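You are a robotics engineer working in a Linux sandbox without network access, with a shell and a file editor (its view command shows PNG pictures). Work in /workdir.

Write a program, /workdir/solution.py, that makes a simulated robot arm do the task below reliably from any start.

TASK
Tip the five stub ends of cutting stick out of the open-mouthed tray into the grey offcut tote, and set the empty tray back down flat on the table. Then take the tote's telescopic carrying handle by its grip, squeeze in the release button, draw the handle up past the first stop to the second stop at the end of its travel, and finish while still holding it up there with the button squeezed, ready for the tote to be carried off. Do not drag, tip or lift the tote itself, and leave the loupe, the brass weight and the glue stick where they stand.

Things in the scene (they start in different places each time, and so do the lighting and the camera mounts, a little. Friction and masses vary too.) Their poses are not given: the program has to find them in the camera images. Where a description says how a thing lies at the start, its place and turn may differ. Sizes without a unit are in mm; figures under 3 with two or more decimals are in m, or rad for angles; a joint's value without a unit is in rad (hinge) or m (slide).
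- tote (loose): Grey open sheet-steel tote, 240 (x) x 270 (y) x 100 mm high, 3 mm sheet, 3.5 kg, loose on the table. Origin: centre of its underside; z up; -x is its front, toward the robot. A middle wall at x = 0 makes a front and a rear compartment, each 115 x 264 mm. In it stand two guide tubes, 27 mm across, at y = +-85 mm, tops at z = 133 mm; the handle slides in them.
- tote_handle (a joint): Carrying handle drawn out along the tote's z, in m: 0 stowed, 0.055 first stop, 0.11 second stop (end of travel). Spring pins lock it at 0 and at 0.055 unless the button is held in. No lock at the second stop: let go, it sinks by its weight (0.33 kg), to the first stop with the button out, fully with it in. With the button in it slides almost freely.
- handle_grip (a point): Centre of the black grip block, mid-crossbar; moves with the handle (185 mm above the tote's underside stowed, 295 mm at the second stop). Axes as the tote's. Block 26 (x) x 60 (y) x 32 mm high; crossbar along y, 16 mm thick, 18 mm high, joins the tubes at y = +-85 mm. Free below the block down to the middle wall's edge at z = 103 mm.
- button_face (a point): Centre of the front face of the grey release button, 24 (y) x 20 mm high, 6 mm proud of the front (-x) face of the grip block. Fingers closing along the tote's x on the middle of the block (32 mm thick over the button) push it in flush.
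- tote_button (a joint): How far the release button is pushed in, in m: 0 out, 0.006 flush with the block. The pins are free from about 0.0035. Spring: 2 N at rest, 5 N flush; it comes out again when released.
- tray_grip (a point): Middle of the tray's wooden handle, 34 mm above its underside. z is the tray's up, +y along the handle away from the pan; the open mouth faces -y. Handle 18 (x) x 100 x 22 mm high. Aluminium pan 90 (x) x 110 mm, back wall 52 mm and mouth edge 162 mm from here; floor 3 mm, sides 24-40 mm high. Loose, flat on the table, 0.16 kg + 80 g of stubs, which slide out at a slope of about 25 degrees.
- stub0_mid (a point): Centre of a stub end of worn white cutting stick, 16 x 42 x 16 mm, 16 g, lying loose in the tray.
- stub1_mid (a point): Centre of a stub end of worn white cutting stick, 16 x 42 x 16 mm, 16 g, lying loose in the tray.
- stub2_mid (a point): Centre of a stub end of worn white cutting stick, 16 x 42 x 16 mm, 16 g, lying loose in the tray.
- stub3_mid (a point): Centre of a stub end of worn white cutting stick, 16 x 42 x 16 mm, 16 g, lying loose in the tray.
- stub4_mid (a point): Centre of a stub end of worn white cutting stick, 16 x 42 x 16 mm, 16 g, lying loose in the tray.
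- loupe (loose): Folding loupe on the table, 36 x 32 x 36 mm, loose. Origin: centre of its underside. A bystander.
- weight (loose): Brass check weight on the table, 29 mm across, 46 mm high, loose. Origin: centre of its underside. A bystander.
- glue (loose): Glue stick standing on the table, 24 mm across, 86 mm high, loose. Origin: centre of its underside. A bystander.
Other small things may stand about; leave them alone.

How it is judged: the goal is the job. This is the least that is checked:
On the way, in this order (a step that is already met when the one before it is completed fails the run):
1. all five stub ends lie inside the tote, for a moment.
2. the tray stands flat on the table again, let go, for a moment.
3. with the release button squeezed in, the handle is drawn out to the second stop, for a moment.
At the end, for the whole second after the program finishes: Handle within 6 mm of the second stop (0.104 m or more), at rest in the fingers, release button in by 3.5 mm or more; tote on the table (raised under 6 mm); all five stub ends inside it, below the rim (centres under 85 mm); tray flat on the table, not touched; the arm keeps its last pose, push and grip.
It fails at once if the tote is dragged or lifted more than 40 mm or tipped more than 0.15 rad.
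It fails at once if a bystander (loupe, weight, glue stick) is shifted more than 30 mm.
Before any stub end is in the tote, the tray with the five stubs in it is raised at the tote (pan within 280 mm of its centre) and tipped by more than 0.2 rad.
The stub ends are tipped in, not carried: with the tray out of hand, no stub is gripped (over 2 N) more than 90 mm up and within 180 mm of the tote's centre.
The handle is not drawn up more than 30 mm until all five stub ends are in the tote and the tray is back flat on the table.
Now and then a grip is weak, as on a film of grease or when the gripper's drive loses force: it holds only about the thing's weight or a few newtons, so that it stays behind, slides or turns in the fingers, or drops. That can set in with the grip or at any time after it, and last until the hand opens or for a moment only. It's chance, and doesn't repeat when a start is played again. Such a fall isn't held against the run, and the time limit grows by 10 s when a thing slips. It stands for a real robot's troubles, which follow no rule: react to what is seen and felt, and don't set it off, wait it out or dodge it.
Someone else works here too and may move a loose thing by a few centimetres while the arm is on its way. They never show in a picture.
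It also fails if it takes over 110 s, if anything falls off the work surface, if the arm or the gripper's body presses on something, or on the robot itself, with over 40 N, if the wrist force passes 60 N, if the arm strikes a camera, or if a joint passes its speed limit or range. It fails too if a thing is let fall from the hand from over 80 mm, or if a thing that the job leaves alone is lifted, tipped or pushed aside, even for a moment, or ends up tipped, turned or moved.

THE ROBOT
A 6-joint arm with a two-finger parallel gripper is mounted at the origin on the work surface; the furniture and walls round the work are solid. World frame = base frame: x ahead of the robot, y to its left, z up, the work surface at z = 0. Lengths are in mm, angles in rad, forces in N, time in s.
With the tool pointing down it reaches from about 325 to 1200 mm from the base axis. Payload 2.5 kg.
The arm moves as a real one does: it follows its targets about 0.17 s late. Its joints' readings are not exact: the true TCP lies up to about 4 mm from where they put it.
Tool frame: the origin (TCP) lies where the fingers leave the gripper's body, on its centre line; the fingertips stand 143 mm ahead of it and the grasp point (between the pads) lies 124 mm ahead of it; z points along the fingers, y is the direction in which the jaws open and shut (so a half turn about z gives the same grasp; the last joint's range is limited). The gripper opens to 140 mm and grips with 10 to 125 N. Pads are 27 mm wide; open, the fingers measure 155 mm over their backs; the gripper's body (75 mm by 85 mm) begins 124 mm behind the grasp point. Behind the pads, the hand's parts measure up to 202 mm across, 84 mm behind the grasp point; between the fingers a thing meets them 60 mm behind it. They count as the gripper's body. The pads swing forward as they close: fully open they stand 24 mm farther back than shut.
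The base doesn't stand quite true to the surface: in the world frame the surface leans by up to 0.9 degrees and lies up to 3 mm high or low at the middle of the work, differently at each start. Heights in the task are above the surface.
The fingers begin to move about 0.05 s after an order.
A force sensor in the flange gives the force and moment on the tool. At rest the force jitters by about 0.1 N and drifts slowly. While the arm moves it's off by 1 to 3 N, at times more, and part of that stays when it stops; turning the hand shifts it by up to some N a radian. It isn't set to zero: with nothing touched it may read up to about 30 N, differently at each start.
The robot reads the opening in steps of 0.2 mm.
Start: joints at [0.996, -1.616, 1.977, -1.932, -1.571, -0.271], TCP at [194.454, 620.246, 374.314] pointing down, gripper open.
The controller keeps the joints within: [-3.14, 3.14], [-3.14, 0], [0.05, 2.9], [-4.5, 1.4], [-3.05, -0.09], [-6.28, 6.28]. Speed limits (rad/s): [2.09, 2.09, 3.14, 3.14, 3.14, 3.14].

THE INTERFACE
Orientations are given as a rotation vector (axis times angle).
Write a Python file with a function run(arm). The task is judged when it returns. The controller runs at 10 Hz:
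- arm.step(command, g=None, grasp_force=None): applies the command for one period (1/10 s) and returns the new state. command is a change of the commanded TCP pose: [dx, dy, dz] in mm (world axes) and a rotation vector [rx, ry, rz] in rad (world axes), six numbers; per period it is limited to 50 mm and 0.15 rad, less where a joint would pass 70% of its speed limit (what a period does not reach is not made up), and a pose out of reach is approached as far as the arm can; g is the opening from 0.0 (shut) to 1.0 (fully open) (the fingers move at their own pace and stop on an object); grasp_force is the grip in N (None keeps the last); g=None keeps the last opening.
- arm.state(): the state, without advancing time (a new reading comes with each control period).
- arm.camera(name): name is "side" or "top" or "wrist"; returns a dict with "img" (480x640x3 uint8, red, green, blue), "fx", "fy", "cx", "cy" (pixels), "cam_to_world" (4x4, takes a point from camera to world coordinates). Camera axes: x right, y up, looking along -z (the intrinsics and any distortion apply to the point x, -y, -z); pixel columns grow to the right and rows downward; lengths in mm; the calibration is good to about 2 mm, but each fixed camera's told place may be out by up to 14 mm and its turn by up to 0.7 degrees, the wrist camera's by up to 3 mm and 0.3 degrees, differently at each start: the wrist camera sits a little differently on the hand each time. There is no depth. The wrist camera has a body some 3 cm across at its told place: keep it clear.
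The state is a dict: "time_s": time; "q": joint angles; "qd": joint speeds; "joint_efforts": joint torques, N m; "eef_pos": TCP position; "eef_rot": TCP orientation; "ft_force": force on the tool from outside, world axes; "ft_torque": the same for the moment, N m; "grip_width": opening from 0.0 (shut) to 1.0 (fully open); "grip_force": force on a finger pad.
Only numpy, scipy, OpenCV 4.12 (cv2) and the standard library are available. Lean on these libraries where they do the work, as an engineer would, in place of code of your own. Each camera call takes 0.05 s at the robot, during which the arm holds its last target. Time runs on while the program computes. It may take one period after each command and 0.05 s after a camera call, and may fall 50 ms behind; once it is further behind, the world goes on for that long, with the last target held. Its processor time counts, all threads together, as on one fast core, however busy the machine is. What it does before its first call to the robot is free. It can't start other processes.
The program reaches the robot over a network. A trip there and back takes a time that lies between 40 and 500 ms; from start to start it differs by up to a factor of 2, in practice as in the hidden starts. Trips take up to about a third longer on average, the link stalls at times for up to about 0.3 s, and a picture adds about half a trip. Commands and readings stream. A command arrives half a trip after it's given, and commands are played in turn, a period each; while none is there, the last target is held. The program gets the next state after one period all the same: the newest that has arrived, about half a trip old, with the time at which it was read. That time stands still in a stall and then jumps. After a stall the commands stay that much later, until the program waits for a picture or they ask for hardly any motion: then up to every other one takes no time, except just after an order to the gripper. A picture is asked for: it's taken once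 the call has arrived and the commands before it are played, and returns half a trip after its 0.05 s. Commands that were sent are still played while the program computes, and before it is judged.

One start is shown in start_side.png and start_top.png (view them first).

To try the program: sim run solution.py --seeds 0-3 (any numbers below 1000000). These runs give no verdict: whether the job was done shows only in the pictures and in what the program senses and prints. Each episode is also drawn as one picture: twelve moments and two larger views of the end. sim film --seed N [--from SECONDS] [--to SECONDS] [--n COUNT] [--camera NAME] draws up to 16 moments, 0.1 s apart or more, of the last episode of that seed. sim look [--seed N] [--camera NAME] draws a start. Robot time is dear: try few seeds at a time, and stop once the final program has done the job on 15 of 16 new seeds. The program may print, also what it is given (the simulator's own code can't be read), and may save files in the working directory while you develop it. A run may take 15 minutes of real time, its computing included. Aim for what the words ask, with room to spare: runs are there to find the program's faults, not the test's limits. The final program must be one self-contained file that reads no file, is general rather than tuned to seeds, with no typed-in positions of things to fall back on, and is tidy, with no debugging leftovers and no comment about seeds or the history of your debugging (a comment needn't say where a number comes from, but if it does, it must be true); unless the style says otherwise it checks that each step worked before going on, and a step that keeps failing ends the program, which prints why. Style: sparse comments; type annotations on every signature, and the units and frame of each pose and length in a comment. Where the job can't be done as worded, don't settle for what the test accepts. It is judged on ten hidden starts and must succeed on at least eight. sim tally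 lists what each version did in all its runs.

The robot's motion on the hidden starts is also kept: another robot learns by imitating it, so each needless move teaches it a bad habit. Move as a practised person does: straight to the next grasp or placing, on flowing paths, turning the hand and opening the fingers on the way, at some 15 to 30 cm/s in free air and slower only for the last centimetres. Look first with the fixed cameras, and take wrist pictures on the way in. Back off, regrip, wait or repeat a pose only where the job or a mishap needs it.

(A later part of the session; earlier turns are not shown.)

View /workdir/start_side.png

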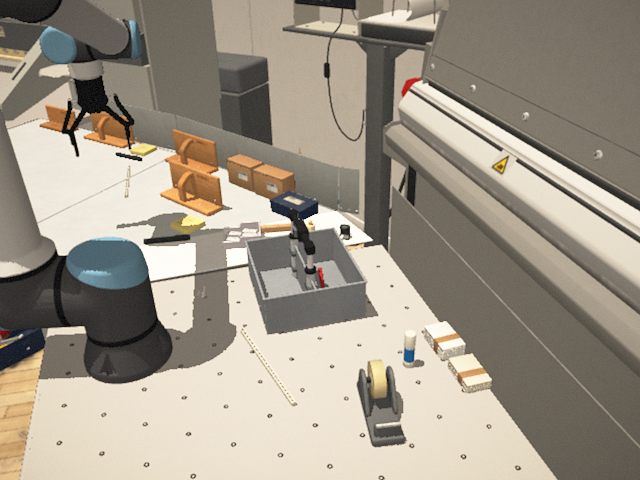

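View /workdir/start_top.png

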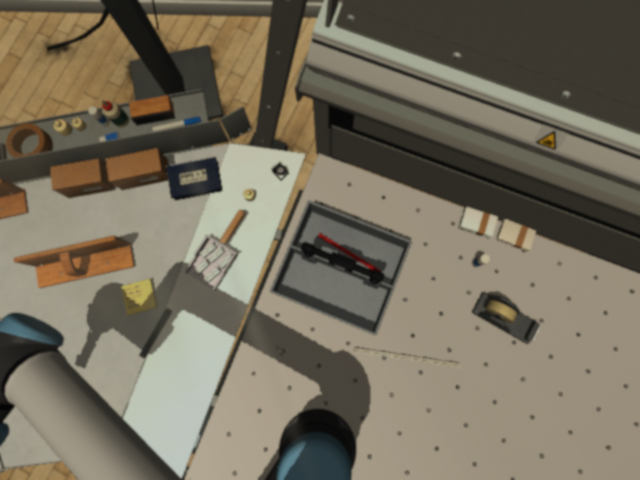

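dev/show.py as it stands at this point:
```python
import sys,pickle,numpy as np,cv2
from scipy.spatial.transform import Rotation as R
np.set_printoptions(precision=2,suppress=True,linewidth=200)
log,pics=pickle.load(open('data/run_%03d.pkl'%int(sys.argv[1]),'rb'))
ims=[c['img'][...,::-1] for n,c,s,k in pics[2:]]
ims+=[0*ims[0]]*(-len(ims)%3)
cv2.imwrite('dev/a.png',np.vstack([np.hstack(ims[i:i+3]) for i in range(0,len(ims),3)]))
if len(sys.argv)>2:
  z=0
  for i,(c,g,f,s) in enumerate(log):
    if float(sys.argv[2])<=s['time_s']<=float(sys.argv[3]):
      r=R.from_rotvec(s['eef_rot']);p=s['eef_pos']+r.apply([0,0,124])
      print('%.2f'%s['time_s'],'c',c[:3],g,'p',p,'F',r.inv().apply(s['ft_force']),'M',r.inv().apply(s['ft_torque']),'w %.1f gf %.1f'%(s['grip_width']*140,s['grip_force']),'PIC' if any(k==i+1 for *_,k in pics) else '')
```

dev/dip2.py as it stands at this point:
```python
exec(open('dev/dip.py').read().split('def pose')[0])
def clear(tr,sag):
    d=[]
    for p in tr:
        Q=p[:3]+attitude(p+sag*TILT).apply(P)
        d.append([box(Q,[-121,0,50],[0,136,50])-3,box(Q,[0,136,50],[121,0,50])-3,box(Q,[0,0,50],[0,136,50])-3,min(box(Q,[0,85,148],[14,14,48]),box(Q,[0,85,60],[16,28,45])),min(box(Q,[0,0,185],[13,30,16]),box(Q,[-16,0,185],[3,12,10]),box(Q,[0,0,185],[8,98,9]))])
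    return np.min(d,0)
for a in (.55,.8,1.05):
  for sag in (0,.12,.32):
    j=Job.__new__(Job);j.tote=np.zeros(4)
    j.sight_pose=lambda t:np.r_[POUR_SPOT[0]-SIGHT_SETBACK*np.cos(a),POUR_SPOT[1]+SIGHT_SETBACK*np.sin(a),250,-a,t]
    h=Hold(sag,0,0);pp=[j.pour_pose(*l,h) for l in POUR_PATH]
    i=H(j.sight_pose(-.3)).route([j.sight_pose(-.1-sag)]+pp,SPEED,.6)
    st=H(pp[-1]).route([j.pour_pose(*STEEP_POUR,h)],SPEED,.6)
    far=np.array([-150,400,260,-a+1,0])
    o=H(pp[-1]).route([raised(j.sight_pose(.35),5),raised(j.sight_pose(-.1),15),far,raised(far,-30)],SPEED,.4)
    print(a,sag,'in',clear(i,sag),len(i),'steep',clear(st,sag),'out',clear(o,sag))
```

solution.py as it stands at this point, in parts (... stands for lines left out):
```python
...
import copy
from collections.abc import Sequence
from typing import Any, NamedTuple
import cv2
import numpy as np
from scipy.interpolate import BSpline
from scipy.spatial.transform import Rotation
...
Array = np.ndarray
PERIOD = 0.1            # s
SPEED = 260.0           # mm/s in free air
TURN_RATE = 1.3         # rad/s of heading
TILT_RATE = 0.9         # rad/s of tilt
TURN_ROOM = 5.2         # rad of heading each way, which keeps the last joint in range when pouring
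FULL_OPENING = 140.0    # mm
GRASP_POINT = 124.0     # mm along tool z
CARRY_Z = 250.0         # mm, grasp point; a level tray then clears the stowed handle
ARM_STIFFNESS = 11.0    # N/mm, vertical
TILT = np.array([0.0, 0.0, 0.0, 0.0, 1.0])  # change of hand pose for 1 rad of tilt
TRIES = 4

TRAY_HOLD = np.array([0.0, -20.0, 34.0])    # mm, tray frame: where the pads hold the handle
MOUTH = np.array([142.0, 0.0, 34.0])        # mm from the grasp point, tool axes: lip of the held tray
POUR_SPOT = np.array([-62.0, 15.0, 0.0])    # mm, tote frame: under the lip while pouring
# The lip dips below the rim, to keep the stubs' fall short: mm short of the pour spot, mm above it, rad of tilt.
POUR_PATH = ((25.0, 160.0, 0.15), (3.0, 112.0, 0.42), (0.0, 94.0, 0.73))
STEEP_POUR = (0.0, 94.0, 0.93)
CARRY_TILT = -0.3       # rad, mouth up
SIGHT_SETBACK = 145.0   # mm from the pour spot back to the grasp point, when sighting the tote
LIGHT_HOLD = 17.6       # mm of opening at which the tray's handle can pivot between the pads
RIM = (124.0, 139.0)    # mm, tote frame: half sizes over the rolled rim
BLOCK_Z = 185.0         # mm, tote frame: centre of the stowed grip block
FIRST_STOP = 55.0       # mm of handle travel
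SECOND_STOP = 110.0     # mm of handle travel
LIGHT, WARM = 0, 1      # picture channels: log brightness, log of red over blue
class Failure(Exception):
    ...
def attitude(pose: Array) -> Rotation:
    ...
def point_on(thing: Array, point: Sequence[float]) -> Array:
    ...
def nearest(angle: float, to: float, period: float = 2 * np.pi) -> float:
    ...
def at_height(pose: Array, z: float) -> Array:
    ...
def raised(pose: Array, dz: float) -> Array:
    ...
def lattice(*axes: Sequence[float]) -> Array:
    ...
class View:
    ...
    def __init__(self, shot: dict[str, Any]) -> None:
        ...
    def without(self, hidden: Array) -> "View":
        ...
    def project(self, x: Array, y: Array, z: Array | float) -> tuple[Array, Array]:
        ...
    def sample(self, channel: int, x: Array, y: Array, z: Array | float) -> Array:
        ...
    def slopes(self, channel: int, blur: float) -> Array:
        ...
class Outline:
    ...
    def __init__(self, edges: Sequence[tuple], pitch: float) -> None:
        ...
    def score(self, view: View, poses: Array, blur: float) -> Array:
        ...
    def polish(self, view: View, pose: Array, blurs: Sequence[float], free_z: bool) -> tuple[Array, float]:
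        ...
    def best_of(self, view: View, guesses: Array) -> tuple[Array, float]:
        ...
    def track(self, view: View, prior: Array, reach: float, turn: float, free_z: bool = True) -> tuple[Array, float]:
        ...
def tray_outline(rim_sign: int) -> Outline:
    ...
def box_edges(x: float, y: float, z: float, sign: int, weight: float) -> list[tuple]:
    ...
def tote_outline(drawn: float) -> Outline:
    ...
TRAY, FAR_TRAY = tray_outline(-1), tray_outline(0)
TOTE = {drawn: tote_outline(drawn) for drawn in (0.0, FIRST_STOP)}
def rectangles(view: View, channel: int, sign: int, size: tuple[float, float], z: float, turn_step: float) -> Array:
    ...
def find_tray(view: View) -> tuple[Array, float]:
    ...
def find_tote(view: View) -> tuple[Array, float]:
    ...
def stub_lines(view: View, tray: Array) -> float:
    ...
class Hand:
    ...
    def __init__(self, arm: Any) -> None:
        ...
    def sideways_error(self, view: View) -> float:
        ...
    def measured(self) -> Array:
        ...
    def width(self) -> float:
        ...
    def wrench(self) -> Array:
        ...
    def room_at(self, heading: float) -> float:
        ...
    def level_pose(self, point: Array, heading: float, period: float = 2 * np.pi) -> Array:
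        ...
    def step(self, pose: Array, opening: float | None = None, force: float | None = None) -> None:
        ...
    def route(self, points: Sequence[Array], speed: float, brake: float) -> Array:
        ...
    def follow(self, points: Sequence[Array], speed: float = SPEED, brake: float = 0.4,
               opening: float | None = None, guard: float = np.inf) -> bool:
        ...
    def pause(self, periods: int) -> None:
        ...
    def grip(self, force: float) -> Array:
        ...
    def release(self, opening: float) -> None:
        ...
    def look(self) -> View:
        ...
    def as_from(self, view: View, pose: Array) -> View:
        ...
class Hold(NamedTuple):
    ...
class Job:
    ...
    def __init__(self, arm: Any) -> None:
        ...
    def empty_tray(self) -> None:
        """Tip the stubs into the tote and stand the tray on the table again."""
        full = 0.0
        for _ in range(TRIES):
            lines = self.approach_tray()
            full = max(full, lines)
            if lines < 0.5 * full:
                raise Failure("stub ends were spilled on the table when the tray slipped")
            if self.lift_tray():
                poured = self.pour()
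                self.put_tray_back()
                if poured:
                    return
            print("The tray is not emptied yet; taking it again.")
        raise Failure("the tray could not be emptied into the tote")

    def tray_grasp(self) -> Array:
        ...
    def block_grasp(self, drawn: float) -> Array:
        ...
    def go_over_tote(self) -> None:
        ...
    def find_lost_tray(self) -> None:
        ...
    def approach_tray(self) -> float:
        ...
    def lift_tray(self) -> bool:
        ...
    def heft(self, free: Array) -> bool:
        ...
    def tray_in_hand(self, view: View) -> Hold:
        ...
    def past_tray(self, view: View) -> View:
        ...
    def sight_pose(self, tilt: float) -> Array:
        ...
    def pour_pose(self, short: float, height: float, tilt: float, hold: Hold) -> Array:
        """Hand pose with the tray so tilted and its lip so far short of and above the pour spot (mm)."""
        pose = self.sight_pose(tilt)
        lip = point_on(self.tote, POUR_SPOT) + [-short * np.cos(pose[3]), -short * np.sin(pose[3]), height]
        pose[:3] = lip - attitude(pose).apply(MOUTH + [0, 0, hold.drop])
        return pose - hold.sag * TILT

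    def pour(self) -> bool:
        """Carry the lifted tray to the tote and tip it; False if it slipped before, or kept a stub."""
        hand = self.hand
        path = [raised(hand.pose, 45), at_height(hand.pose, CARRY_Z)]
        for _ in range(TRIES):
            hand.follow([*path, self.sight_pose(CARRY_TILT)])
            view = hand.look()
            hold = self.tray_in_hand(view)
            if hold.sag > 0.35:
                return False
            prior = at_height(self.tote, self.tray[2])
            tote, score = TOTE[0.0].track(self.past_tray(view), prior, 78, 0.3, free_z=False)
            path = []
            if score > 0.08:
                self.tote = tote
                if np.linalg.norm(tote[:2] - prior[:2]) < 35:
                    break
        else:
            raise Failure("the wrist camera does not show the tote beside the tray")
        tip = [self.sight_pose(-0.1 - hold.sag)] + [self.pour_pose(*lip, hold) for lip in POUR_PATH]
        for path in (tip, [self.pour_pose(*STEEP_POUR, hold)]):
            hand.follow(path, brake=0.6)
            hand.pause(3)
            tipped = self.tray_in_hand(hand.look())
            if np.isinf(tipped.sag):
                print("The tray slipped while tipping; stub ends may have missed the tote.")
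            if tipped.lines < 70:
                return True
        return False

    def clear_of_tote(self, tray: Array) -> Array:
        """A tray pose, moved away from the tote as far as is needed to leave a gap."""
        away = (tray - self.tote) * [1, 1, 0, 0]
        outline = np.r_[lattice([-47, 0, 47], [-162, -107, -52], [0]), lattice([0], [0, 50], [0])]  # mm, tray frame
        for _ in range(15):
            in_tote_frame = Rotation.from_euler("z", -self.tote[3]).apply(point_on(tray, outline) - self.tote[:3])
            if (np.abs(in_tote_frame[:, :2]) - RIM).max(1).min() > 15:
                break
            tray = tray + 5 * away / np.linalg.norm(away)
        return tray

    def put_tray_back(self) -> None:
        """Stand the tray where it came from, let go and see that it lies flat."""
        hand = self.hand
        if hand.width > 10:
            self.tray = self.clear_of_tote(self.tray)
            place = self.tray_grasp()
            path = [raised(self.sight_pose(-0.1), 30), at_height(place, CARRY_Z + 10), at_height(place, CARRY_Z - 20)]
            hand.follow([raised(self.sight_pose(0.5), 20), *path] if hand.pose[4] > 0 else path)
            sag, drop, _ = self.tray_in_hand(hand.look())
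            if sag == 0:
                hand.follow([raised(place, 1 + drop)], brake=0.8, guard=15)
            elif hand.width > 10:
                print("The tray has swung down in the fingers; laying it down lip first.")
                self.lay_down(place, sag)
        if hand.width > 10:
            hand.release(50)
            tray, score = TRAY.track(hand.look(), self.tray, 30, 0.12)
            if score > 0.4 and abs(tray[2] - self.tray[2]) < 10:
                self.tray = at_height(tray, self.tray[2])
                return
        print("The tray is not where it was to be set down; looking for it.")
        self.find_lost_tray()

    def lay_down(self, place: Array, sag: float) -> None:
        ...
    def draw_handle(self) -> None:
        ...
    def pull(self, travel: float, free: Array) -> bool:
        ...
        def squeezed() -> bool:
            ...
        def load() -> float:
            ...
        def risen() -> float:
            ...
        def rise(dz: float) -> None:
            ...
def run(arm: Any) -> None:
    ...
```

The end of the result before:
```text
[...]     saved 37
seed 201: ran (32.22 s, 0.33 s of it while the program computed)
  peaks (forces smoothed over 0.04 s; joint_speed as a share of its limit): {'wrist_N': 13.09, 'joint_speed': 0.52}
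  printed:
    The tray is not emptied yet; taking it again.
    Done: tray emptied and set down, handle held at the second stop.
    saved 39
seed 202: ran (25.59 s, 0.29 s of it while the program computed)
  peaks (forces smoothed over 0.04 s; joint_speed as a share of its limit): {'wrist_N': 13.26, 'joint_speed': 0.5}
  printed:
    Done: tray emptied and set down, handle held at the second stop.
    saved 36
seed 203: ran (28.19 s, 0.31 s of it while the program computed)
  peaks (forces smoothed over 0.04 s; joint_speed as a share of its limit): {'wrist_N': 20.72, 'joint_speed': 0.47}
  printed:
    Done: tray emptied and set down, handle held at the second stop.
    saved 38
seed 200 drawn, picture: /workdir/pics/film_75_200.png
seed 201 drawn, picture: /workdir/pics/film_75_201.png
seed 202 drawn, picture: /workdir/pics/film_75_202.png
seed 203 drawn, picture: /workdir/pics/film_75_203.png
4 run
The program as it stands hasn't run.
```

```bash
cd /workdir && sim tally | tail -3; python3 dev/show.py 39 4 14 | head -120; python3 - <<'E'
import pickle,cv2,numpy as np
rows=[]
for k in (36,37,38,39):
    log,pics=pickle.load(open('data/run_%03d.pkl'%k,'rb'))
    print(k,[(n,round(s['time_s'],1)) for n,r,s,i in pics])
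    rows.append(np.hstack([p[1]['img'][...,::-1] for p in pics[-5:-3]]))
cv2.imwrite('dev/o.png',cv2.resize(np.vstack([np.hstack(rows[:2]),np.hstack(rows[2:])]),None,fx=.75,fy=.75))
E
```

View /workdir/dev/o.png

View /workdir/pics/film_75_201.png

```text
version 23, solution.py: 16 runs, on seeds 200-215; peak wrist force 20 N, highest fall 91 mm, largest shift of a thing to be left alone 3 mm
version 24, dev/cur.py: 4 runs, on seeds 200-203; peak wrist force 21 N, highest fall 70 mm, largest shift of a thing to be left alone 3 mm
The program as it stands hasn't run.
4.09 c [ 0.32 -0.61 -2.21] None p [469.59 248.66 129.16] F [ 9.42 11.67 -4.72] M [ 0.37 -0.22  0.17] w 50.0 gf 0.0 
4.19 c [ 0.77 -1.46 -5.88] None p [469.63 248.64 129.05] F [ 9.09 11.47 -4.65] M [ 0.36 -0.22  0.16] w 50.0 gf 0.0 
4.29 c [ 1.   -1.9  -9.68] None p [469.64 248.64 129.02] F [ 9.03 11.75 -4.81] M [ 0.36 -0.22  0.17] w 50.0 gf 0.0 
4.37 c [  0.84  -1.6  -13.6 ] None p [469.65 248.63 129.  ] F [ 9.28 11.39 -4.63] M [ 0.36 -0.22  0.15] w 50.0 gf 0.0 
4.47 c [  0.18  -0.34 -16.06] None p [469.85 248.39 128.11] F [ 9.88 12.01 -5.17] M [ 0.36 -0.21  0.16] w 50.0 gf 0.0 
4.59 c [  0.    -0.   -16.08] None p [470.4  247.44 124.33] F [ 9.6  11.48 -5.37] M [ 0.37 -0.21  0.17] w 50.0 gf 0.0 
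4.68 c [  0.    -0.   -13.83] None p [471.08 246.28 118.92] F [10.21 11.55 -5.62] M [ 0.37 -0.25  0.18] w 50.0 gf 0.0 
4.79 c [ -0.     0.   -10.02] None p [471.96 244.82 110.3 ] F [ 8.3  12.   -4.94] M [ 0.38 -0.25  0.17] w 50.0 gf 0.0 
4.89 c [ 0.    0.   -6.21] None p [472.65 243.68  98.24] F [ 9.78 12.48 -5.35] M [ 0.38 -0.26  0.17] w 50.0 gf 0.0 
4.97 c [ 0.    0.   -2.43] None p [472.95 243.2   87.36] F [ 8.47 11.73 -3.66] M [ 0.36 -0.24  0.16] w 50.0 gf 0.0 
5.09 c [0. 0. 0.] None p [472.99 242.87  68.4 ] F [ 8.22 11.83 -5.5 ] M [ 0.37 -0.24  0.17] w 50.0 gf 0.0 
5.18 c [0. 0. 0.] None p [472.87 242.78  56.  ] F [ 8.1  11.38 -4.37] M [ 0.36 -0.21  0.15] w 50.0 gf 0.0 
5.28 c [0. 0. 0.] None p [472.78 242.74  45.42] F [10.18 11.64 -3.82] M [ 0.37 -0.24  0.17] w 50.0 gf 0.0 
5.39 c [0. 0. 0.] 0.0 p [472.65 242.71  37.98] F [ 8.99 11.46 -4.1 ] M [ 0.36 -0.23  0.16] w 50.0 gf 0.0 
5.44 c [0. 0. 0.] None p [472.62 242.71  35.92] F [ 9.08 11.86 -3.99] M [ 0.37 -0.23  0.16] w 50.0 gf 0.0 
5.57 c [0. 0. 0.] None p [472.65 242.72  33.64] F [ 9.37 11.67 -4.64] M [ 0.39 -0.26  0.16] w 50.0 gf 0.0 
5.67 c [0. 0. 0.] None p [472.72 242.73  33.17] F [ 9.28 12.16 -5.34] M [ 0.37 -0.23  0.17] w 50.0 gf 0.0 
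5.69 c [0. 0. 0.] None p [472.72 242.73  33.14] F [ 9.19 12.06 -4.9 ] M [ 0.37 -0.24  0.16] w 50.0 gf 0.0 
5.69 c [0. 0. 0.] None p [472.72 242.73  33.14] F [ 9.19 12.06 -4.9 ] M [ 0.37 -0.24  0.16] w 50.0 gf 0.0 
5.95 c [0. 0. 0.] None p [472.98 242.85  33.25] F [ 10.66  10.19 -11.18] M [0.57 0.47 0.06] w 15.6 gf 70.0 
6.03 c [0. 0. 5.] None p [472.98 242.85  33.25] F [ 11.13  10.39 -10.85] M [0.59 0.47 0.08] w 15.6 gf 70.0 
6.17 c [0. 0. 5.] None p [473.04 242.83  33.24] F [ 9.4  11.9  -7.89] M [ 0.1  -0.07  0.15] w 15.6 gf 69.8 
6.29 c [0. 0. 5.] None p [473.04 242.84  33.23] F [ 9.55 12.44 -7.05] M [-0.09 -0.12  0.19] w 16.1 gf 57.1 
6.33 c [0. 0. 5.] None p [473.03 242.84  33.22] F [ 9.54 12.53 -6.85] M [-0.11 -0.15  0.19] w 16.1 gf 54.6 
6.48 c [0. 0. 5.] None p [472.92 242.82  33.45] F [ 9.8  12.59 -4.77] M [-0.04 -0.19  0.18] w 16.1 gf 53.9 
6.57 c [0. 0. 5.] None p [472.61 242.73  35.2 ] F [ 9.31 11.77 -2.25] M [ 0.27 -0.17  0.18] w 16.1 gf 53.2 
6.67 c [0. 0. 5.] None p [472.57 242.73  39.15] F [ 8.86 12.17 -2.76] M [ 0.31 -0.16  0.15] w 16.1 gf 51.9 
6.74 c [0. 0. 0.] 0.35714285714285715 p [472.59 242.7   42.62] F [ 9.48 11.3  -1.4 ] M [ 0.34 -0.4   0.16] w 15.4 gf 74.0 
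6.89 c [0. 0. 0.] None p [472.61 242.7   49.97] F [ 8.67 12.34 -1.81] M [ 0.34 -0.39  0.16] w 15.4 gf 74.0 
6.99 c [0. 0. 0.] None p [472.62 242.7   54.96] F [ 8.9  11.07 -1.54] M [ 0.33 -0.39  0.17] w 15.4 gf 74.0 
7.08 c [0.   0.   3.85] 0.35714285714285715 p [472.62 242.71  59.12] F [ 7.79 11.75 -1.35] M [ 0.34 -0.4   0.17] w 15.4 gf 74.0 
7.16 c [ 0.    0.   10.28] None p [472.63 242.71  63.21] F [ 9.61 11.5  -3.9 ] M [ 0.39 -0.2   0.16] w 19.4 gf 0.0 
7.23 c [ 0.    0.   16.73] None p [472.87 242.76  65.94] F [ 8.78 11.28 -5.1 ] M [ 0.35 -0.23  0.15] w 37.7 gf 0.0 
7.38 c [-0.   -0.   16.17] None p [472.83 242.75  67.69] F [ 8.48 11.22 -4.76] M [ 0.34 -0.21  0.15] w 50.0 gf 0.0 
7.47 c [0.   0.   9.71] None p [472.72 242.73  68.03] F [ 8.42 11.26 -3.46] M [ 0.35 -0.22  0.14] w 50.0 gf 0.0 
7.57 c [-0.    0.    3.26] None p [472.63 242.71  69.81] F [ 8.81 11.55 -3.7 ] M [ 0.36 -0.23  0.15] w 50.0 gf 0.0 PIC
8.37 c [ 0.78  0.35 -2.13] None p [472.81 242.75 127.89] F [ 8.84 11.92 -4.54] M [ 0.36 -0.24  0.15] w 50.0 gf 0.0 
8.47 c [ 1.88  0.85 -5.69] None p [472.76 242.75 127.97] F [ 8.77 11.72 -4.75] M [ 0.36 -0.24  0.17] w 50.0 gf 0.0 
8.56 c [ 2.44  1.11 -9.46] None p [472.76 242.74 127.99] F [ 8.43 11.58 -4.6 ] M [ 0.37 -0.24  0.16] w 50.0 gf 0.0 
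8.65 c [  2.02   0.92 -13.44] None p [472.78 242.76 127.95] F [ 8.93 11.5  -4.65] M [ 0.38 -0.23  0.16] w 50.0 gf 0.0 
8.77 c [  0.41   0.18 -15.99] None p [473.18 242.96 126.91] F [ 8.97 11.26 -4.65] M [ 0.39 -0.2   0.16] w 50.0 gf 0.0 
8.87 c [ -0.     0.   -16.02] None p [474.09 243.33 124.57] F [ 9.22 11.08 -5.02] M [ 0.4  -0.22  0.15] w 50.0 gf 0.0 
8.97 c [  0.     0.   -13.74] None p [475.83 244.09 119.02] F [ 7.96 11.47 -5.05] M [ 0.37 -0.2   0.16] w 50.0 gf 0.0 
9.07 c [ 0.    0.   -9.95] None p [477.98 245.02 109.79] F [ 8.65 11.69 -4.72] M [ 0.36 -0.23  0.16] w 50.0 gf 0.0 
9.17 c [ 0.    0.   -6.17] None p [479.57 245.73  96.99] F [ 8.77 12.05 -4.78] M [ 0.35 -0.23  0.16] w 50.0 gf 0.0 
9.24 c [ 0.    0.   -2.42] None p [480.18 246.    85.89] F [ 8.   12.03 -5.5 ] M [ 0.36 -0.21  0.15] w 50.0 gf 0.0 
9.35 c [0. 0. 0.] None p [480.44 246.14  69.43] F [ 8.67 12.94 -4.84] M [ 0.36 -0.23  0.15] w 50.0 gf 0.0 
9.47 c [0. 0. 0.] None p [480.38 246.15  53.9 ] F [ 7.52 11.77 -3.25] M [ 0.36 -0.21  0.15] w 50.0 gf 0.0 
9.56 c [0. 0. 0.] None p [480.22 246.13  45.3 ] F [ 8.52 12.23 -5.16] M [ 0.38 -0.2   0.15] w 50.0 gf 0.0 
9.67 c [0. 0. 0.] 0.0 p [480.21 246.14  38.4 ] F [ 9.   11.67 -3.79] M [ 0.37 -0.21  0.15] w 50.0 gf 0.0 
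9.73 c [0. 0. 0.] None p [480.17 246.13  35.7 ] F [ 8.73 11.67 -3.86] M [ 0.38 -0.21  0.15] w 50.0 gf 0.0 
9.82 c [0. 0. 0.] None p [480.17 246.13  33.9 ] F [ 8.46 11.79 -4.24] M [ 0.37 -0.21  0.16] w 50.0 gf 0.0 
9.96 c [0. 0. 0.] None p [480.25 246.15  33.17] F [ 7.99 11.65 -4.52] M [ 0.38 -0.21  0.14] w 50.0 gf 0.0 
10.07 c [0. 0. 0.] None p [480.27 246.16  33.05] F [ 7.53 12.13 -4.12] M [ 0.36 -0.21  0.14] w 31.8 gf 0.0 
10.18 c [0. 0. 0.] None p [480.5  246.25  33.23] F [  9.17  10.84 -10.35] M [0.68 0.63 0.03] w 15.6 gf 70.0 
10.22 c [0. 0. 5.] None p [480.5  246.26  33.24] F [  9.56  10.71 -10.8 ] M [0.62 0.57 0.05] w 15.6 gf 70.0 
10.36 c [0. 0. 5.] None p [480.5  246.26  33.24] F [  9.47  10.86 -10.74] M [0.63 0.52 0.05] w 15.6 gf 70.0 
10.45 c [0. 0. 5.] None p [480.5  246.26  33.24] F [  9.33  10.6  -10.67] M [0.64 0.54 0.05] w 15.6 gf 70.0 
10.50 c [0. 0. 5.] None p [480.5  246.27  33.24] F [  9.28  10.37 -10.46] M [0.63 0.56 0.04] w 15.6 gf 70.0 
10.65 c [0. 0. 5.] None p [480.34 246.25  33.67] F [ 7.38 12.57 -2.06] M [ 0.24 -0.27  0.16] w 15.6 gf 69.1 
10.74 c [0. 0. 5.] None p [480.04 246.1   36.  ] F [ 8.28 13.   -1.78] M [ 0.37 -0.36  0.16] w 15.6 gf 69.1 
10.85 c [0. 0. 5.] None p [480.08 246.11  40.63] F [ 7.99 11.73 -1.88] M [ 0.35 -0.37  0.16] w 15.6 gf 69.1 
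10.97 c [-0.   -0.    8.01] None p [480.13 246.12  46.26] F [ 8.36 12.13 -2.43] M [ 0.34 -0.39  0.15] w 15.6 gf 69.1 
11.03 c [ 0.    0.   14.23] None p [480.14 246.12  49.56] F [ 8.31 11.32 -2.5 ] M [ 0.35 -0.37  0.15] w 15.6 gf 69.1 
11.17 c [ 0.    0.   20.45] None p [480.15 246.12  56.21] F [ 8.38 12.28 -1.25] M [ 0.35 -0.4   0.16] w 15.6 gf 69.1 
11.25 c [ 0.   -0.   25.16] None p [480.15 246.12  60.37] F [ 8.13 12.33 -1.53] M [ 0.35 -0.38  0.15] w 15.6 gf 69.1 
11.33 c [ 0.    0.   25.44] None p [480.12 246.12  64.69] F [ 8.6  11.35 -1.25] M [ 0.35 -0.4   0.17] w 15.6 gf 69.1 
11.47 c [-0.05 -0.29 25.43] None p [480.01 246.09  74.63] F [ 8.29 12.91 -1.67] M [ 0.35 -0.39  0.15] w 15.6 gf 69.1 
11.55 c [-1.25 -7.58 19.82] None p [480.02 246.09  84.82] F [ 8.23 10.99 -0.89] M [ 0.35 -0.38  0.15] w 15.6 gf 69.0 
11.65 c [-1.4  -9.39 10.29] None p [480.21 246.12 102.18] F [ 7.97 11.22 -1.  ] M [ 0.37 -0.38  0.16] w 15.6 gf 69.0 
11.75 c [-1.25 -9.07  6.77] None p [480.53 246.17 124.29] F [ 7.17 12.17 -1.89] M [ 0.36 -0.39  0.14] w 15.6 gf 69.1 
11.81 c [-1.18 -8.62  5.  ] None p [480.68 246.19 138.37] F [ 9.11 11.5  -3.52] M [ 0.35 -0.39  0.15] w 15.6 gf 69.1 
11.95 c [-1.19 -8.14  3.88] None p [480.6  245.33 173.31] F [ 7.99 13.07 -2.05] M [ 0.18 -0.32  0.19] w 15.6 gf 69.1 
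12.00 c [-1.29 -7.65  3.09] None p [479.98 243.64 184.62] F [ 7.16 12.63 -2.26] M [ 0.22 -0.31  0.19] w 15.6 gf 69.1 
12.16 c [-1.48 -7.18  2.49] None p [476.06 233.32 210.16] F [ 6.69 14.6  -2.01] M [ 0.36 -0.36  0.13] w 15.6 gf 69.1 
12.26 c [-1.76 -6.73  2.01] None p [472.81 224.96 219.37] F [ 3.08 13.16 -1.76] M [ 0.39 -0.39  0.12] w 15.6 gf 69.1 
12.35 c [-2.12 -6.34  1.62] None p [469.76 216.96 225.3 ] F [ 2.69 14.1  -2.75] M [ 0.41 -0.39  0.09] w 15.6 gf 69.1 
12.46 c [-2.55 -6.    1.28] None p [466.18 207.46 230.5 ] F [ 0.59 13.56 -2.59] M [ 0.41 -0.41  0.06] w 15.6 gf 69.1 
12.57 c [-3.05 -5.74  1.  ] None p [462.61 197.9  234.49] F [-0.03 13.28 -2.63] M [ 0.41 -0.44  0.05] w 15.6 gf 69.1 
12.66 c [-3.6  -5.56  0.74] None p [459.6  189.79 237.21] F [-2.6  13.24 -2.48] M [ 0.41 -0.45  0.02] w 15.6 gf 69.1 
12.71 c [-4.19 -5.48  0.52] None p [457.95 185.37 238.5 ] F [-2.71 12.12 -3.02] M [ 0.43 -0.43  0.  ] w 15.6 gf 69.1 
12.87 c [-4.8  -5.49  0.32] None p [452.75 171.36 241.87] F [-5.8  12.16 -3.01] M [ 0.39 -0.47 -0.03] w 15.6 gf 69.1 
12.96 c [-5.43 -5.6   0.13] None p [449.74 163.25 243.43] F [-6.94 10.29 -3.63] M [ 0.36 -0.47 -0.04] w 15.6 gf 69.1 
13.06 c [-6.04 -5.82 -0.04] None p [446.46 154.39 244.85] F [-7.95  8.52 -3.93] M [ 0.34 -0.49 -0.05] w 15.6 gf 69.1 
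13.16 c [-6.63 -6.14 -0.19] None p [443.19 145.58 246.04] F [-8.59  7.7  -3.51] M [ 0.3  -0.53 -0.09] w 15.6 gf 69.1 
13.24 c [-6.71 -6.13 -0.31] None p [440.44 138.17 246.86] F [-10.49   6.18  -3.47] M [ 0.3  -0.53 -0.1 ] w 15.6 gf 69.1 
13.34 c [-5.32 -4.89 -0.31] None p [437.17 129.29 247.68] F [-10.6    4.9   -5.56] M [ 0.26 -0.55 -0.11] w 15.6 gf 69.1 
13.43 c [-3.59 -3.34 -0.24] None p [434.4  121.91 248.18] F [-11.17   4.05  -5.34] M [ 0.23 -0.59 -0.13] w 15.6 gf 69.1 
13.57 c [-1.87 -1.76 -0.13] None p [429.85 109.31 248.95] F [-12.15   1.49  -6.46] M [ 0.17 -0.64 -0.14] w 15.6 gf 69.1 PIC
36 [('top', 0.3), ('wrist', 0.7), ('wrist', 3.7), ('wrist', 9.1), ('wrist', 11.6), ('wrist', 14.9), ('wrist', 17.1), ('wrist', 19.8)]
37 [('top', 0.3), ('wrist', 0.7), ('wrist', 3.4), ('wrist', 8.4), ('wrist', 10.9), ('wrist', 13.7), ('wrist', 15.9), ('wrist', 19.0)]
38 [('top', 0.3), ('wrist', 0.7), ('wrist', 4.3), ('wrist', 10.3), ('wrist', 12.8), ('wrist', 16.5), ('wrist', 18.8), ('wrist', 21.8)]
39 [('top', 0.3), ('wrist', 0.9), ('wrist', 3.9), ('wrist', 8.2), ('wrist', 14.1), ('wrist', 16.8), ('wrist', 20.4), ('wrist', 22.8), ('wrist', 26.0)]
```

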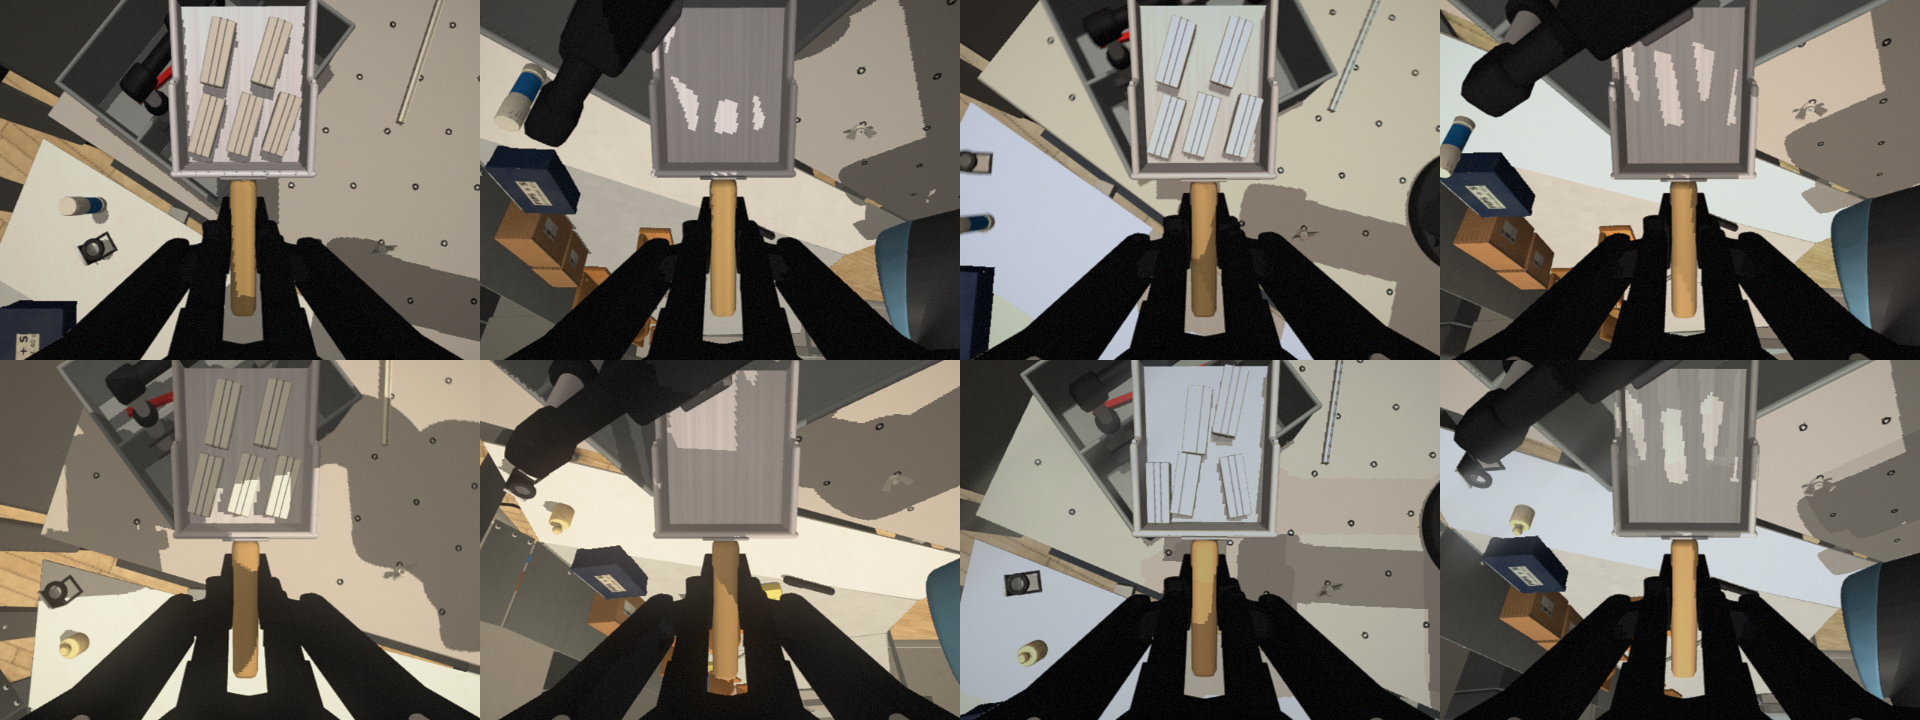

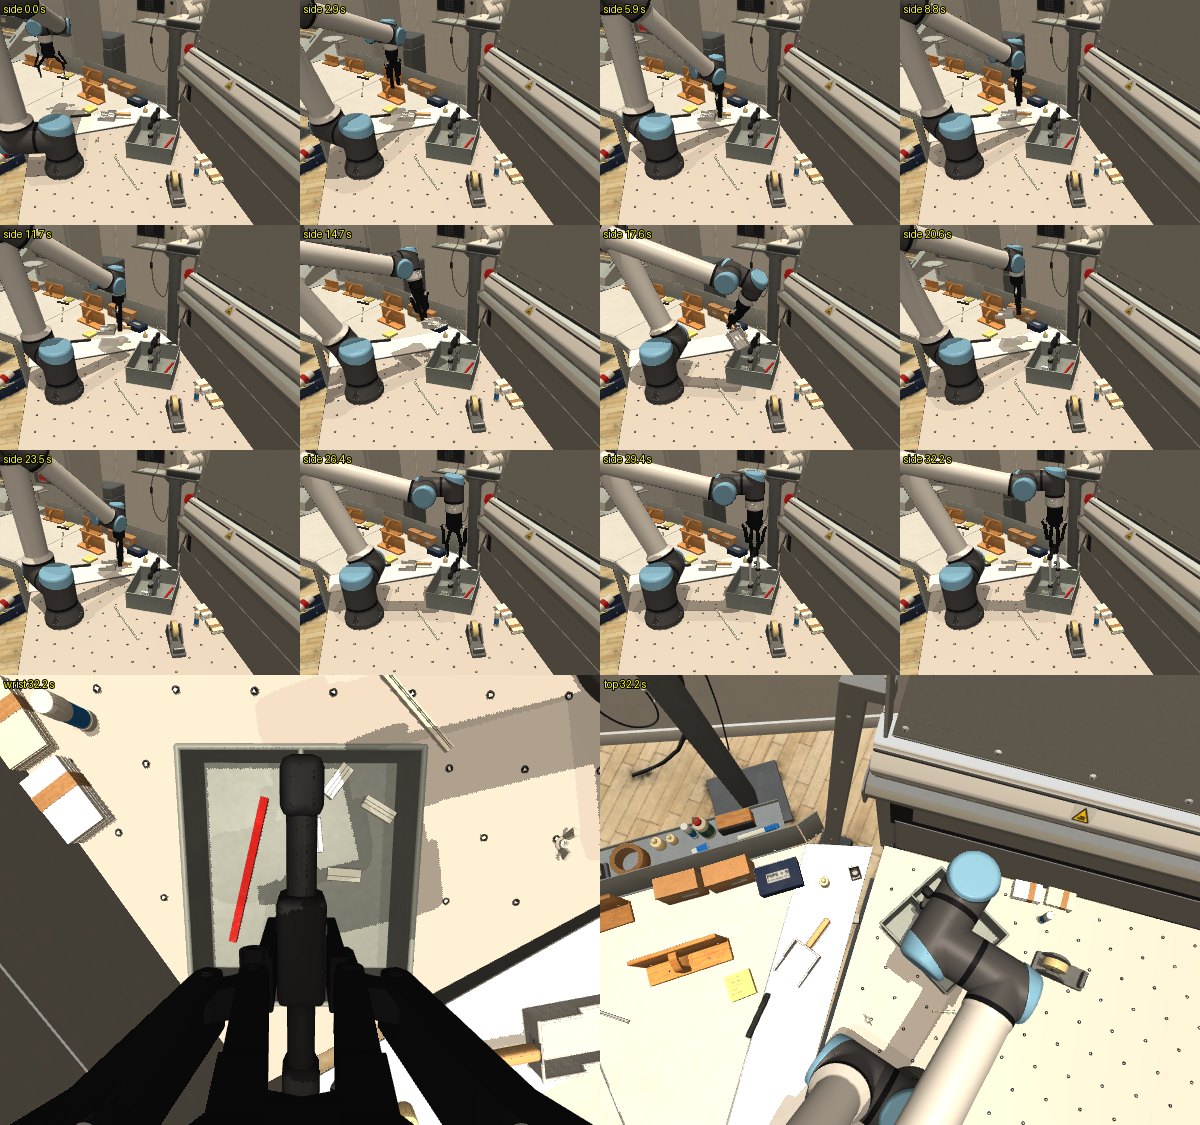

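```bash
cd /workdir && cat > dev/dip4.py <<'E'
exec(open('dev/dip.py').read().split('def pose')[0])
import pickle
np.set_printoptions(precision=2)
class A:
    def __init__(s,pics): s.p=pics[1]
    def state(s): return s.p[2]
    def camera(s,n): return s.p[1]
for k in (36,37,38,39):
    log,pics=pickle.load(open('data/run_%03d.pkl'%k,'rb'))
    j=Job.__new__(Job);j.hand=Hand(A(pics));cp=j.hand.camera_pos
    v=View(pics[-4][1])
    fits=[]
    shifts = lattice([0], np.arange(-9, 10, 1.5), np.arange(-16, 10, 2), [0])
    sc=max(TRAY.score(j.hand.as_from(v,np.r_[TRAY_HOLD,-np.pi/2,-sag]),shifts,1.).max() for sag in np.arange(-.04,.5,.04))
    print(k,cp,round(sc,2),j.tray_in_hand(View(pics[-5][1])),j.tray_in_hand(v),j.tray_in_hand(View(pics[-3][1])))
def hd(Q): return min(box(Q,[0,85,148],[14,14,48]),box(Q,[0,0,185],[13,30,16]),box(Q,[-16,0,185],[3,12,10]),box(Q,[0,0,185],[8,98,9]))
for a in (.55,.8,1.05):
    j=Job.__new__(Job);j.tote=np.zeros(4)
    j.sight_pose=lambda t:np.r_[POUR_SPOT[0]-SIGHT_SETBACK*np.cos(a),POUR_SPOT[1]+SIGHT_SETBACK*np.sin(a),250,-a,t]
    h=Hold(0,0,0)
    for l in (*POUR_PATH,STEEP_POUR):
        p=j.pour_pose(*l,h);c=p[:3]+attitude(p).apply(cp)
        body=p[:3]+attitude(p).apply(np.r_[lattice([-38,38],[-43,0,43],[-124,-200]),lattice([-20,20],np.linspace(-65,65,9),[-84,-60])])
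        print(a,l,'camera',c,round(hd(c[None])),'body',round(hd(body)))
E
python3 dev/dip4.py
```

```text
36 [  76.68   -0.1  -205.85] 0.63 Hold(sag=np.float64(0.0), drop=0.0, lines=1052.75) Hold(sag=np.float64(0.0), drop=np.float64(0.48), lines=0.0) Hold(sag=np.float64(0.0), drop=np.float64(0.48), lines=0.0)
37 [  76.68   -0.33 -205.85] 0.61 Hold(sag=np.float64(0.0), drop=0.0, lines=955.0) Hold(sag=np.float64(0.0), drop=np.float64(2.4800000000000004), lines=24.75) Hold(sag=np.float64(0.0), drop=np.float64(0.48), lines=0.0)
38 [  76.69   -1.58 -205.84] 0.37 Hold(sag=np.float64(0.0), drop=np.float64(2.4800000000000004), lines=695.25) Hold(sag=np.float64(0.0), drop=np.float64(3.0), lines=0.0) Hold(sag=np.float64(0.0), drop=0.0, lines=0.0)
39 [  76.69   -0.86 -205.84] 0.58 Hold(sag=np.float64(0.0), drop=0.0, lines=659.0) Hold(sag=np.float64(0.0), drop=np.float64(2.4800000000000004), lines=0.0) Hold(sag=np.float64(0.0), drop=np.float64(0.48), lines=0.0)
0.55 (25.0, 160.0, 0.15) camera [-107.37   43.82  406.91] 227 body 152
0.55 (3.0, 112.0, 0.42) camera [-31.58  -2.65 357.63] 158 body 95
0.55 (0.0, 94.0, 0.73) camera [ 33.31 -42.43 316.28] 118 body 62
0.55 (0.0, 94.0, 0.93) camera [ 69.07 -64.35 289.74] 110 body 53
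0.8 (25.0, 160.0, 0.15) camera [-98.82  54.15 406.91] 224 body 132
0.8 (3.0, 112.0, 0.42) camera [-36.89  -9.62 357.63] 158 body 77
0.8 (0.0, 94.0, 0.73) camera [ 16.14 -64.22 316.28] 120 body 54
0.8 (0.0, 94.0, 0.93) camera [ 45.36 -94.31 289.74] 103 body 52
1.05 (25.0, 160.0, 0.15) camera [-87.99  62.04 406.91] 221 body 113
1.05 (3.0, 112.0, 0.42) camera [-43.76 -15.07 357.63] 160 body 61
1.05 (0.0, 94.0, 0.73) camera [ -5.89 -81.09 316.28] 122 body 50
1.05 (0.0, 94.0, 0.93) camera [  14.98 -117.47  289.74] 98 body 48
```

```bash
cd /workdir && cp solution.py dev/v4.py && python3 - <<'E'
s=open('solution.py').read()
def R(a,b):
    global s
    assert s.count(a)==1,a
    s=s.replace(a,b)
R('''        full = 0.0
        for _ in range(TRIES):
            lines = self.approach_tray()
            full = max(full, lines)
            if lines < 0.5 * full:
                raise Failure("stub ends were spilled on the table when the tray slipped")
            if self.lift_tray():
                poured = self.pour()
                self.put_tray_back()
                if poured:
                    return
''','''        full, tipped = 0.0, False
        for _ in range(TRIES):
            lines = self.approach_tray()
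            full = max(full, lines)
            if tipped and lines < BARE_PAN:
                return
            if not tipped and lines < 0.5 * full:
                raise Failure("stub ends were spilled on the table when the tray slipped")
            if self.lift_tray():
                tipped |= self.pour(steep=tipped)
                if self.put_tray_back() < BARE_PAN and tipped:
                    return
''')
R('''    def pour(self) -> bool:
        """Carry the lifted tray to the tote and tip it; False if it slipped before, or kept a stub."""''','''    def pour(self, steep: bool) -> bool:
        """Carry the lifted tray to the tote and tip it; False if it slipped too far to be tipped."""''')
a=s.index('        tip = [self.sight_pose');b=s.index('    def clear_of_tote')
s=s[:a]+'''        dip = [self.pour_pose(*lip, hold) for lip in (STEEP_POUR_PATH if steep else POUR_PATH)]
        hand.follow([self.sight_pose(-0.1 - hold.sag), *dip], brake=0.6)
        hand.pause(5)
        return True

'''+s[b:]
R('STEEP_POUR = (0.0, 94.0, 0.93)','STEEP_POUR_PATH = (*POUR_PATH, (0.0, 94.0, 0.93))')
R('TRIES = 4\n','TRIES = 4\nBARE_PAN = 70.0         # mm2 of stub lines, under which the pan is empty\n')
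R('''    def put_tray_back(self) -> None:
        """Stand the tray where it came from, let go and see that it lies flat."""
        hand = self.hand
''','''    def put_tray_back(self) -> float:
        """Stand the tray where it came from and see that it lies flat; returns the stub lines in its pan (mm2)."""
        hand, lines = self.hand, 0.0
''')
R('sag, drop, _ = self.tray_in_hand(hand.look())','sag, drop, lines = self.tray_in_hand(hand.look())')
R('''                self.tray = at_height(tray, self.tray[2])
                return
        print("The tray is not where it was to be set down; looking for it.")
        self.find_lost_tray()
''','''                self.tray = at_height(tray, self.tray[2])
                return lines
        print("The tray is not where it was to be set down; looking for it.")
        self.find_lost_tray()
        return lines
''')
open('solution.py','w').write(s)
E
awk 'length>120' solution.py
cat > dev/t9.py <<'E'
import sys,pickle,glob;sys.path.insert(0,'.')
from solution import *
class A:
    def __init__(s,pics): s.p=pics[1]
    def state(s): return s.p[2]
    def camera(s,n): return s.p[1]
for f in sorted(glob.glob('data/run_*.pkl'))[8:]:
    log,pics=pickle.load(open(f,'rb'))
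    if len(pics)<7 or pics[1][0]!='wrist': continue
    j=Job.__new__(Job);j.hand=Hand(A(pics));out=[]
    for n,r,s,i in pics[2:]:
        if n=='wrist' and 10<s['grip_width']*140<21:
            h=j.tray_in_hand(View(r));t=Rotation.from_rotvec(s['eef_rot']).as_euler('ZYX')[1]
            out.append('t%.1f s%.2f d%.0f L%.0f'%(t,*h))
    print(f[-7:-4],' | '.join(out))
E
python3 dev/t9.py
```

```text
008 t-0.3 s0.00 d0 L821 | t-0.0 s0.00 d0 L0
009 t-0.3 s0.00 d0 L755 | t-0.0 s0.00 d0 L0
010 t-0.3 s0.00 d0 L891 | t-0.0 s0.00 d0 L0
011 t-0.3 s0.00 d0 L1054 | t-0.0 s0.00 d0 L0
012 t-0.3 s0.00 d0 L1039 | t0.0 s0.00 d2 L0
013 t-0.3 s0.00 d0 L833 | t0.0 s0.00 d2 L0
014 t-0.3 s0.00 d0 L957 | t-0.0 s0.00 d2 L0
015 t-0.3 s0.00 d2 L769 | t-0.0 s0.00 d4 L0
016 t-0.3 s0.00 d0 L918 | t-0.0 s0.00 d0 L0
017 t-0.3 s0.00 d0 L868 | t-0.0 s0.00 d0 L0
018 t-0.3 s0.00 d0 L1014 | t0.0 s0.00 d0 L0
019 t-0.3 s0.00 d0 L1200 | t-0.0 s0.00 d0 L0
022 t-0.3 s0.00 d2 L992 | t-0.0 s0.00 d1 L0
023 t-0.3 s0.00 d0 L1034 | t0.7 s0.00 d0 L0 | t0.0 sinf d0 L0
024 t-0.3 s0.00 d0 L930 | t0.7 s0.00 d2 L0 | t0.0 sinf d0 L0
025 t-0.3 sinf d0 L0 | t-0.0 sinf d0 L0
026 t-0.3 s0.00 d2 L1018 | t0.7 s0.00 d0 L0 | t-0.0 s0.00 d6 L0
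027 t-0.3 s0.00 d4 L932 | t0.7 s0.00 d2 L0 | t-0.0 s0.00 d2 L0
028 t-0.3 s0.00 d0 L981 | t0.7 s0.00 d1 L0 | t-0.0 s0.00 d1 L0
029 t-0.3 s0.00 d4 L878 | t-0.3 s0.00 d4 L892 | t0.7 s0.00 d2 L0 | t-0.0 s0.00 d0 L0
030 t-0.3 s0.00 d0 L756 | t0.7 s0.00 d2 L0 | t-0.0 s0.00 d2 L0
031 t-0.3 s0.00 d0 L1002 | t0.7 s0.00 d0 L0 | t-0.0 s0.00 d1 L0
032 t-0.3 s0.00 d0 L810 | t0.7 s0.00 d0 L0 | t-0.0 s0.00 d0 L0
033 t-0.3 s0.00 d0 L738 | t0.7 s0.00 d2 L0 | t-0.0 s0.00 d2 L0
034 t-0.3 s0.00 d0 L786 | t0.7 s0.00 d0 L0 | t-0.0 s0.00 d0 L0
035 t-0.3 s0.00 d0 L1146 | t0.7 s0.00 d2 L0 | t-0.0 s0.00 d0 L0
036 t-0.3 s0.00 d0 L1053 | t0.7 s0.00 d0 L0 | t-0.0 s0.00 d0 L0
037 t-0.3 s0.00 d0 L955 | t0.7 s0.00 d2 L25 | t0.0 s0.00 d0 L0
038 t-0.3 s0.00 d2 L695 | t0.7 s0.00 d3 L0 | t-0.0 s0.00 d0 L0
039 t-0.3 s0.00 d0 L659 | t0.7 s0.00 d2 L0 | t-0.0 s0.00 d0 L0
```

```bash
cd /workdir && sed -i 's/self.pour(steep=tipped)/self.pour(steep=tipped)/' solution.py && sim run solution.py --seeds 300-305; sim tally | tail -2
```

```text
seed 300: ran (23.98 s, 0.2 s of it while the program computed)
  peaks (forces smoothed over 0.04 s; joint_speed as a share of its limit): {'wrist_N': 13.34, 'joint_speed': 0.51}
  printed:
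    Done: tray emptied and set down, handle held at the second stop.
seed 301: ran (26.66 s, 0.24 s of it while the program computed)
  peaks (forces smoothed over 0.04 s; joint_speed as a share of its limit): {'wrist_N': 12.87, 'joint_speed': 0.5}
  printed:
    Done: tray emptied and set down, handle held at the second stop.
seed 302: ran (26.86 s, 0.14 s of it while the program computed)
  peaks (forces smoothed over 0.04 s; joint_speed as a share of its limit): {'wrist_N': 15.95, 'joint_speed': 0.54}
  printed:
    Done: tray emptied and set down, handle held at the second stop.
seed 303: ran (24.17 s, 0.23 s of it while the program computed)
  peaks (forces smoothed over 0.04 s; joint_speed as a share of its limit): {'wrist_N': 13.04, 'joint_speed': 0.52}
  printed:
    Done: tray emptied and set down, handle held at the second stop.
seed 304: ran (25.99 s, 0.17 s of it while the program computed)
  peaks (forces smoothed over 0.04 s; joint_speed as a share of its limit): {'wrist_N': 12.55, 'joint_speed': 0.55}
  printed:
    Done: tray emptied and set down, handle held at the second stop.
seed 305: ran (29.61 s, 0.25 s of it while the program computed)
  peaks (forces smoothed over 0.04 s; joint_speed as a share of its limit): {'wrist_N': 13.26, 'joint_speed': 0.55}
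  printed:
    The tray is not emptied yet; taking it again.
    Done: tray emptied and set down, handle held at the second stop.
seed 300 drawn, picture: /workdir/pics/film_81_300.png
seed 301 drawn, picture: /workdir/pics/film_81_301.png
seed 302 drawn, picture: /workdir/pics/film_81_302.png
seed 303 drawn, picture: /workdir/pics/film_81_303.png
seed 304 drawn, picture: /workdir/pics/film_81_304.png
seed 305 drawn, picture: /workdir/pics/film_81_305.png
6 run
version 24, dev/cur.py: 4 runs, on seeds 200-203; peak wrist force 21 N, highest fall 70 mm, largest shift of a thing to be left alone 3 mm
version 25, solution.py as it stands: 6 runs, on seeds 300-305; peak wrist force 16 N, highest fall 66 mm, largest shift of a thing to be left alone 1 mm
```

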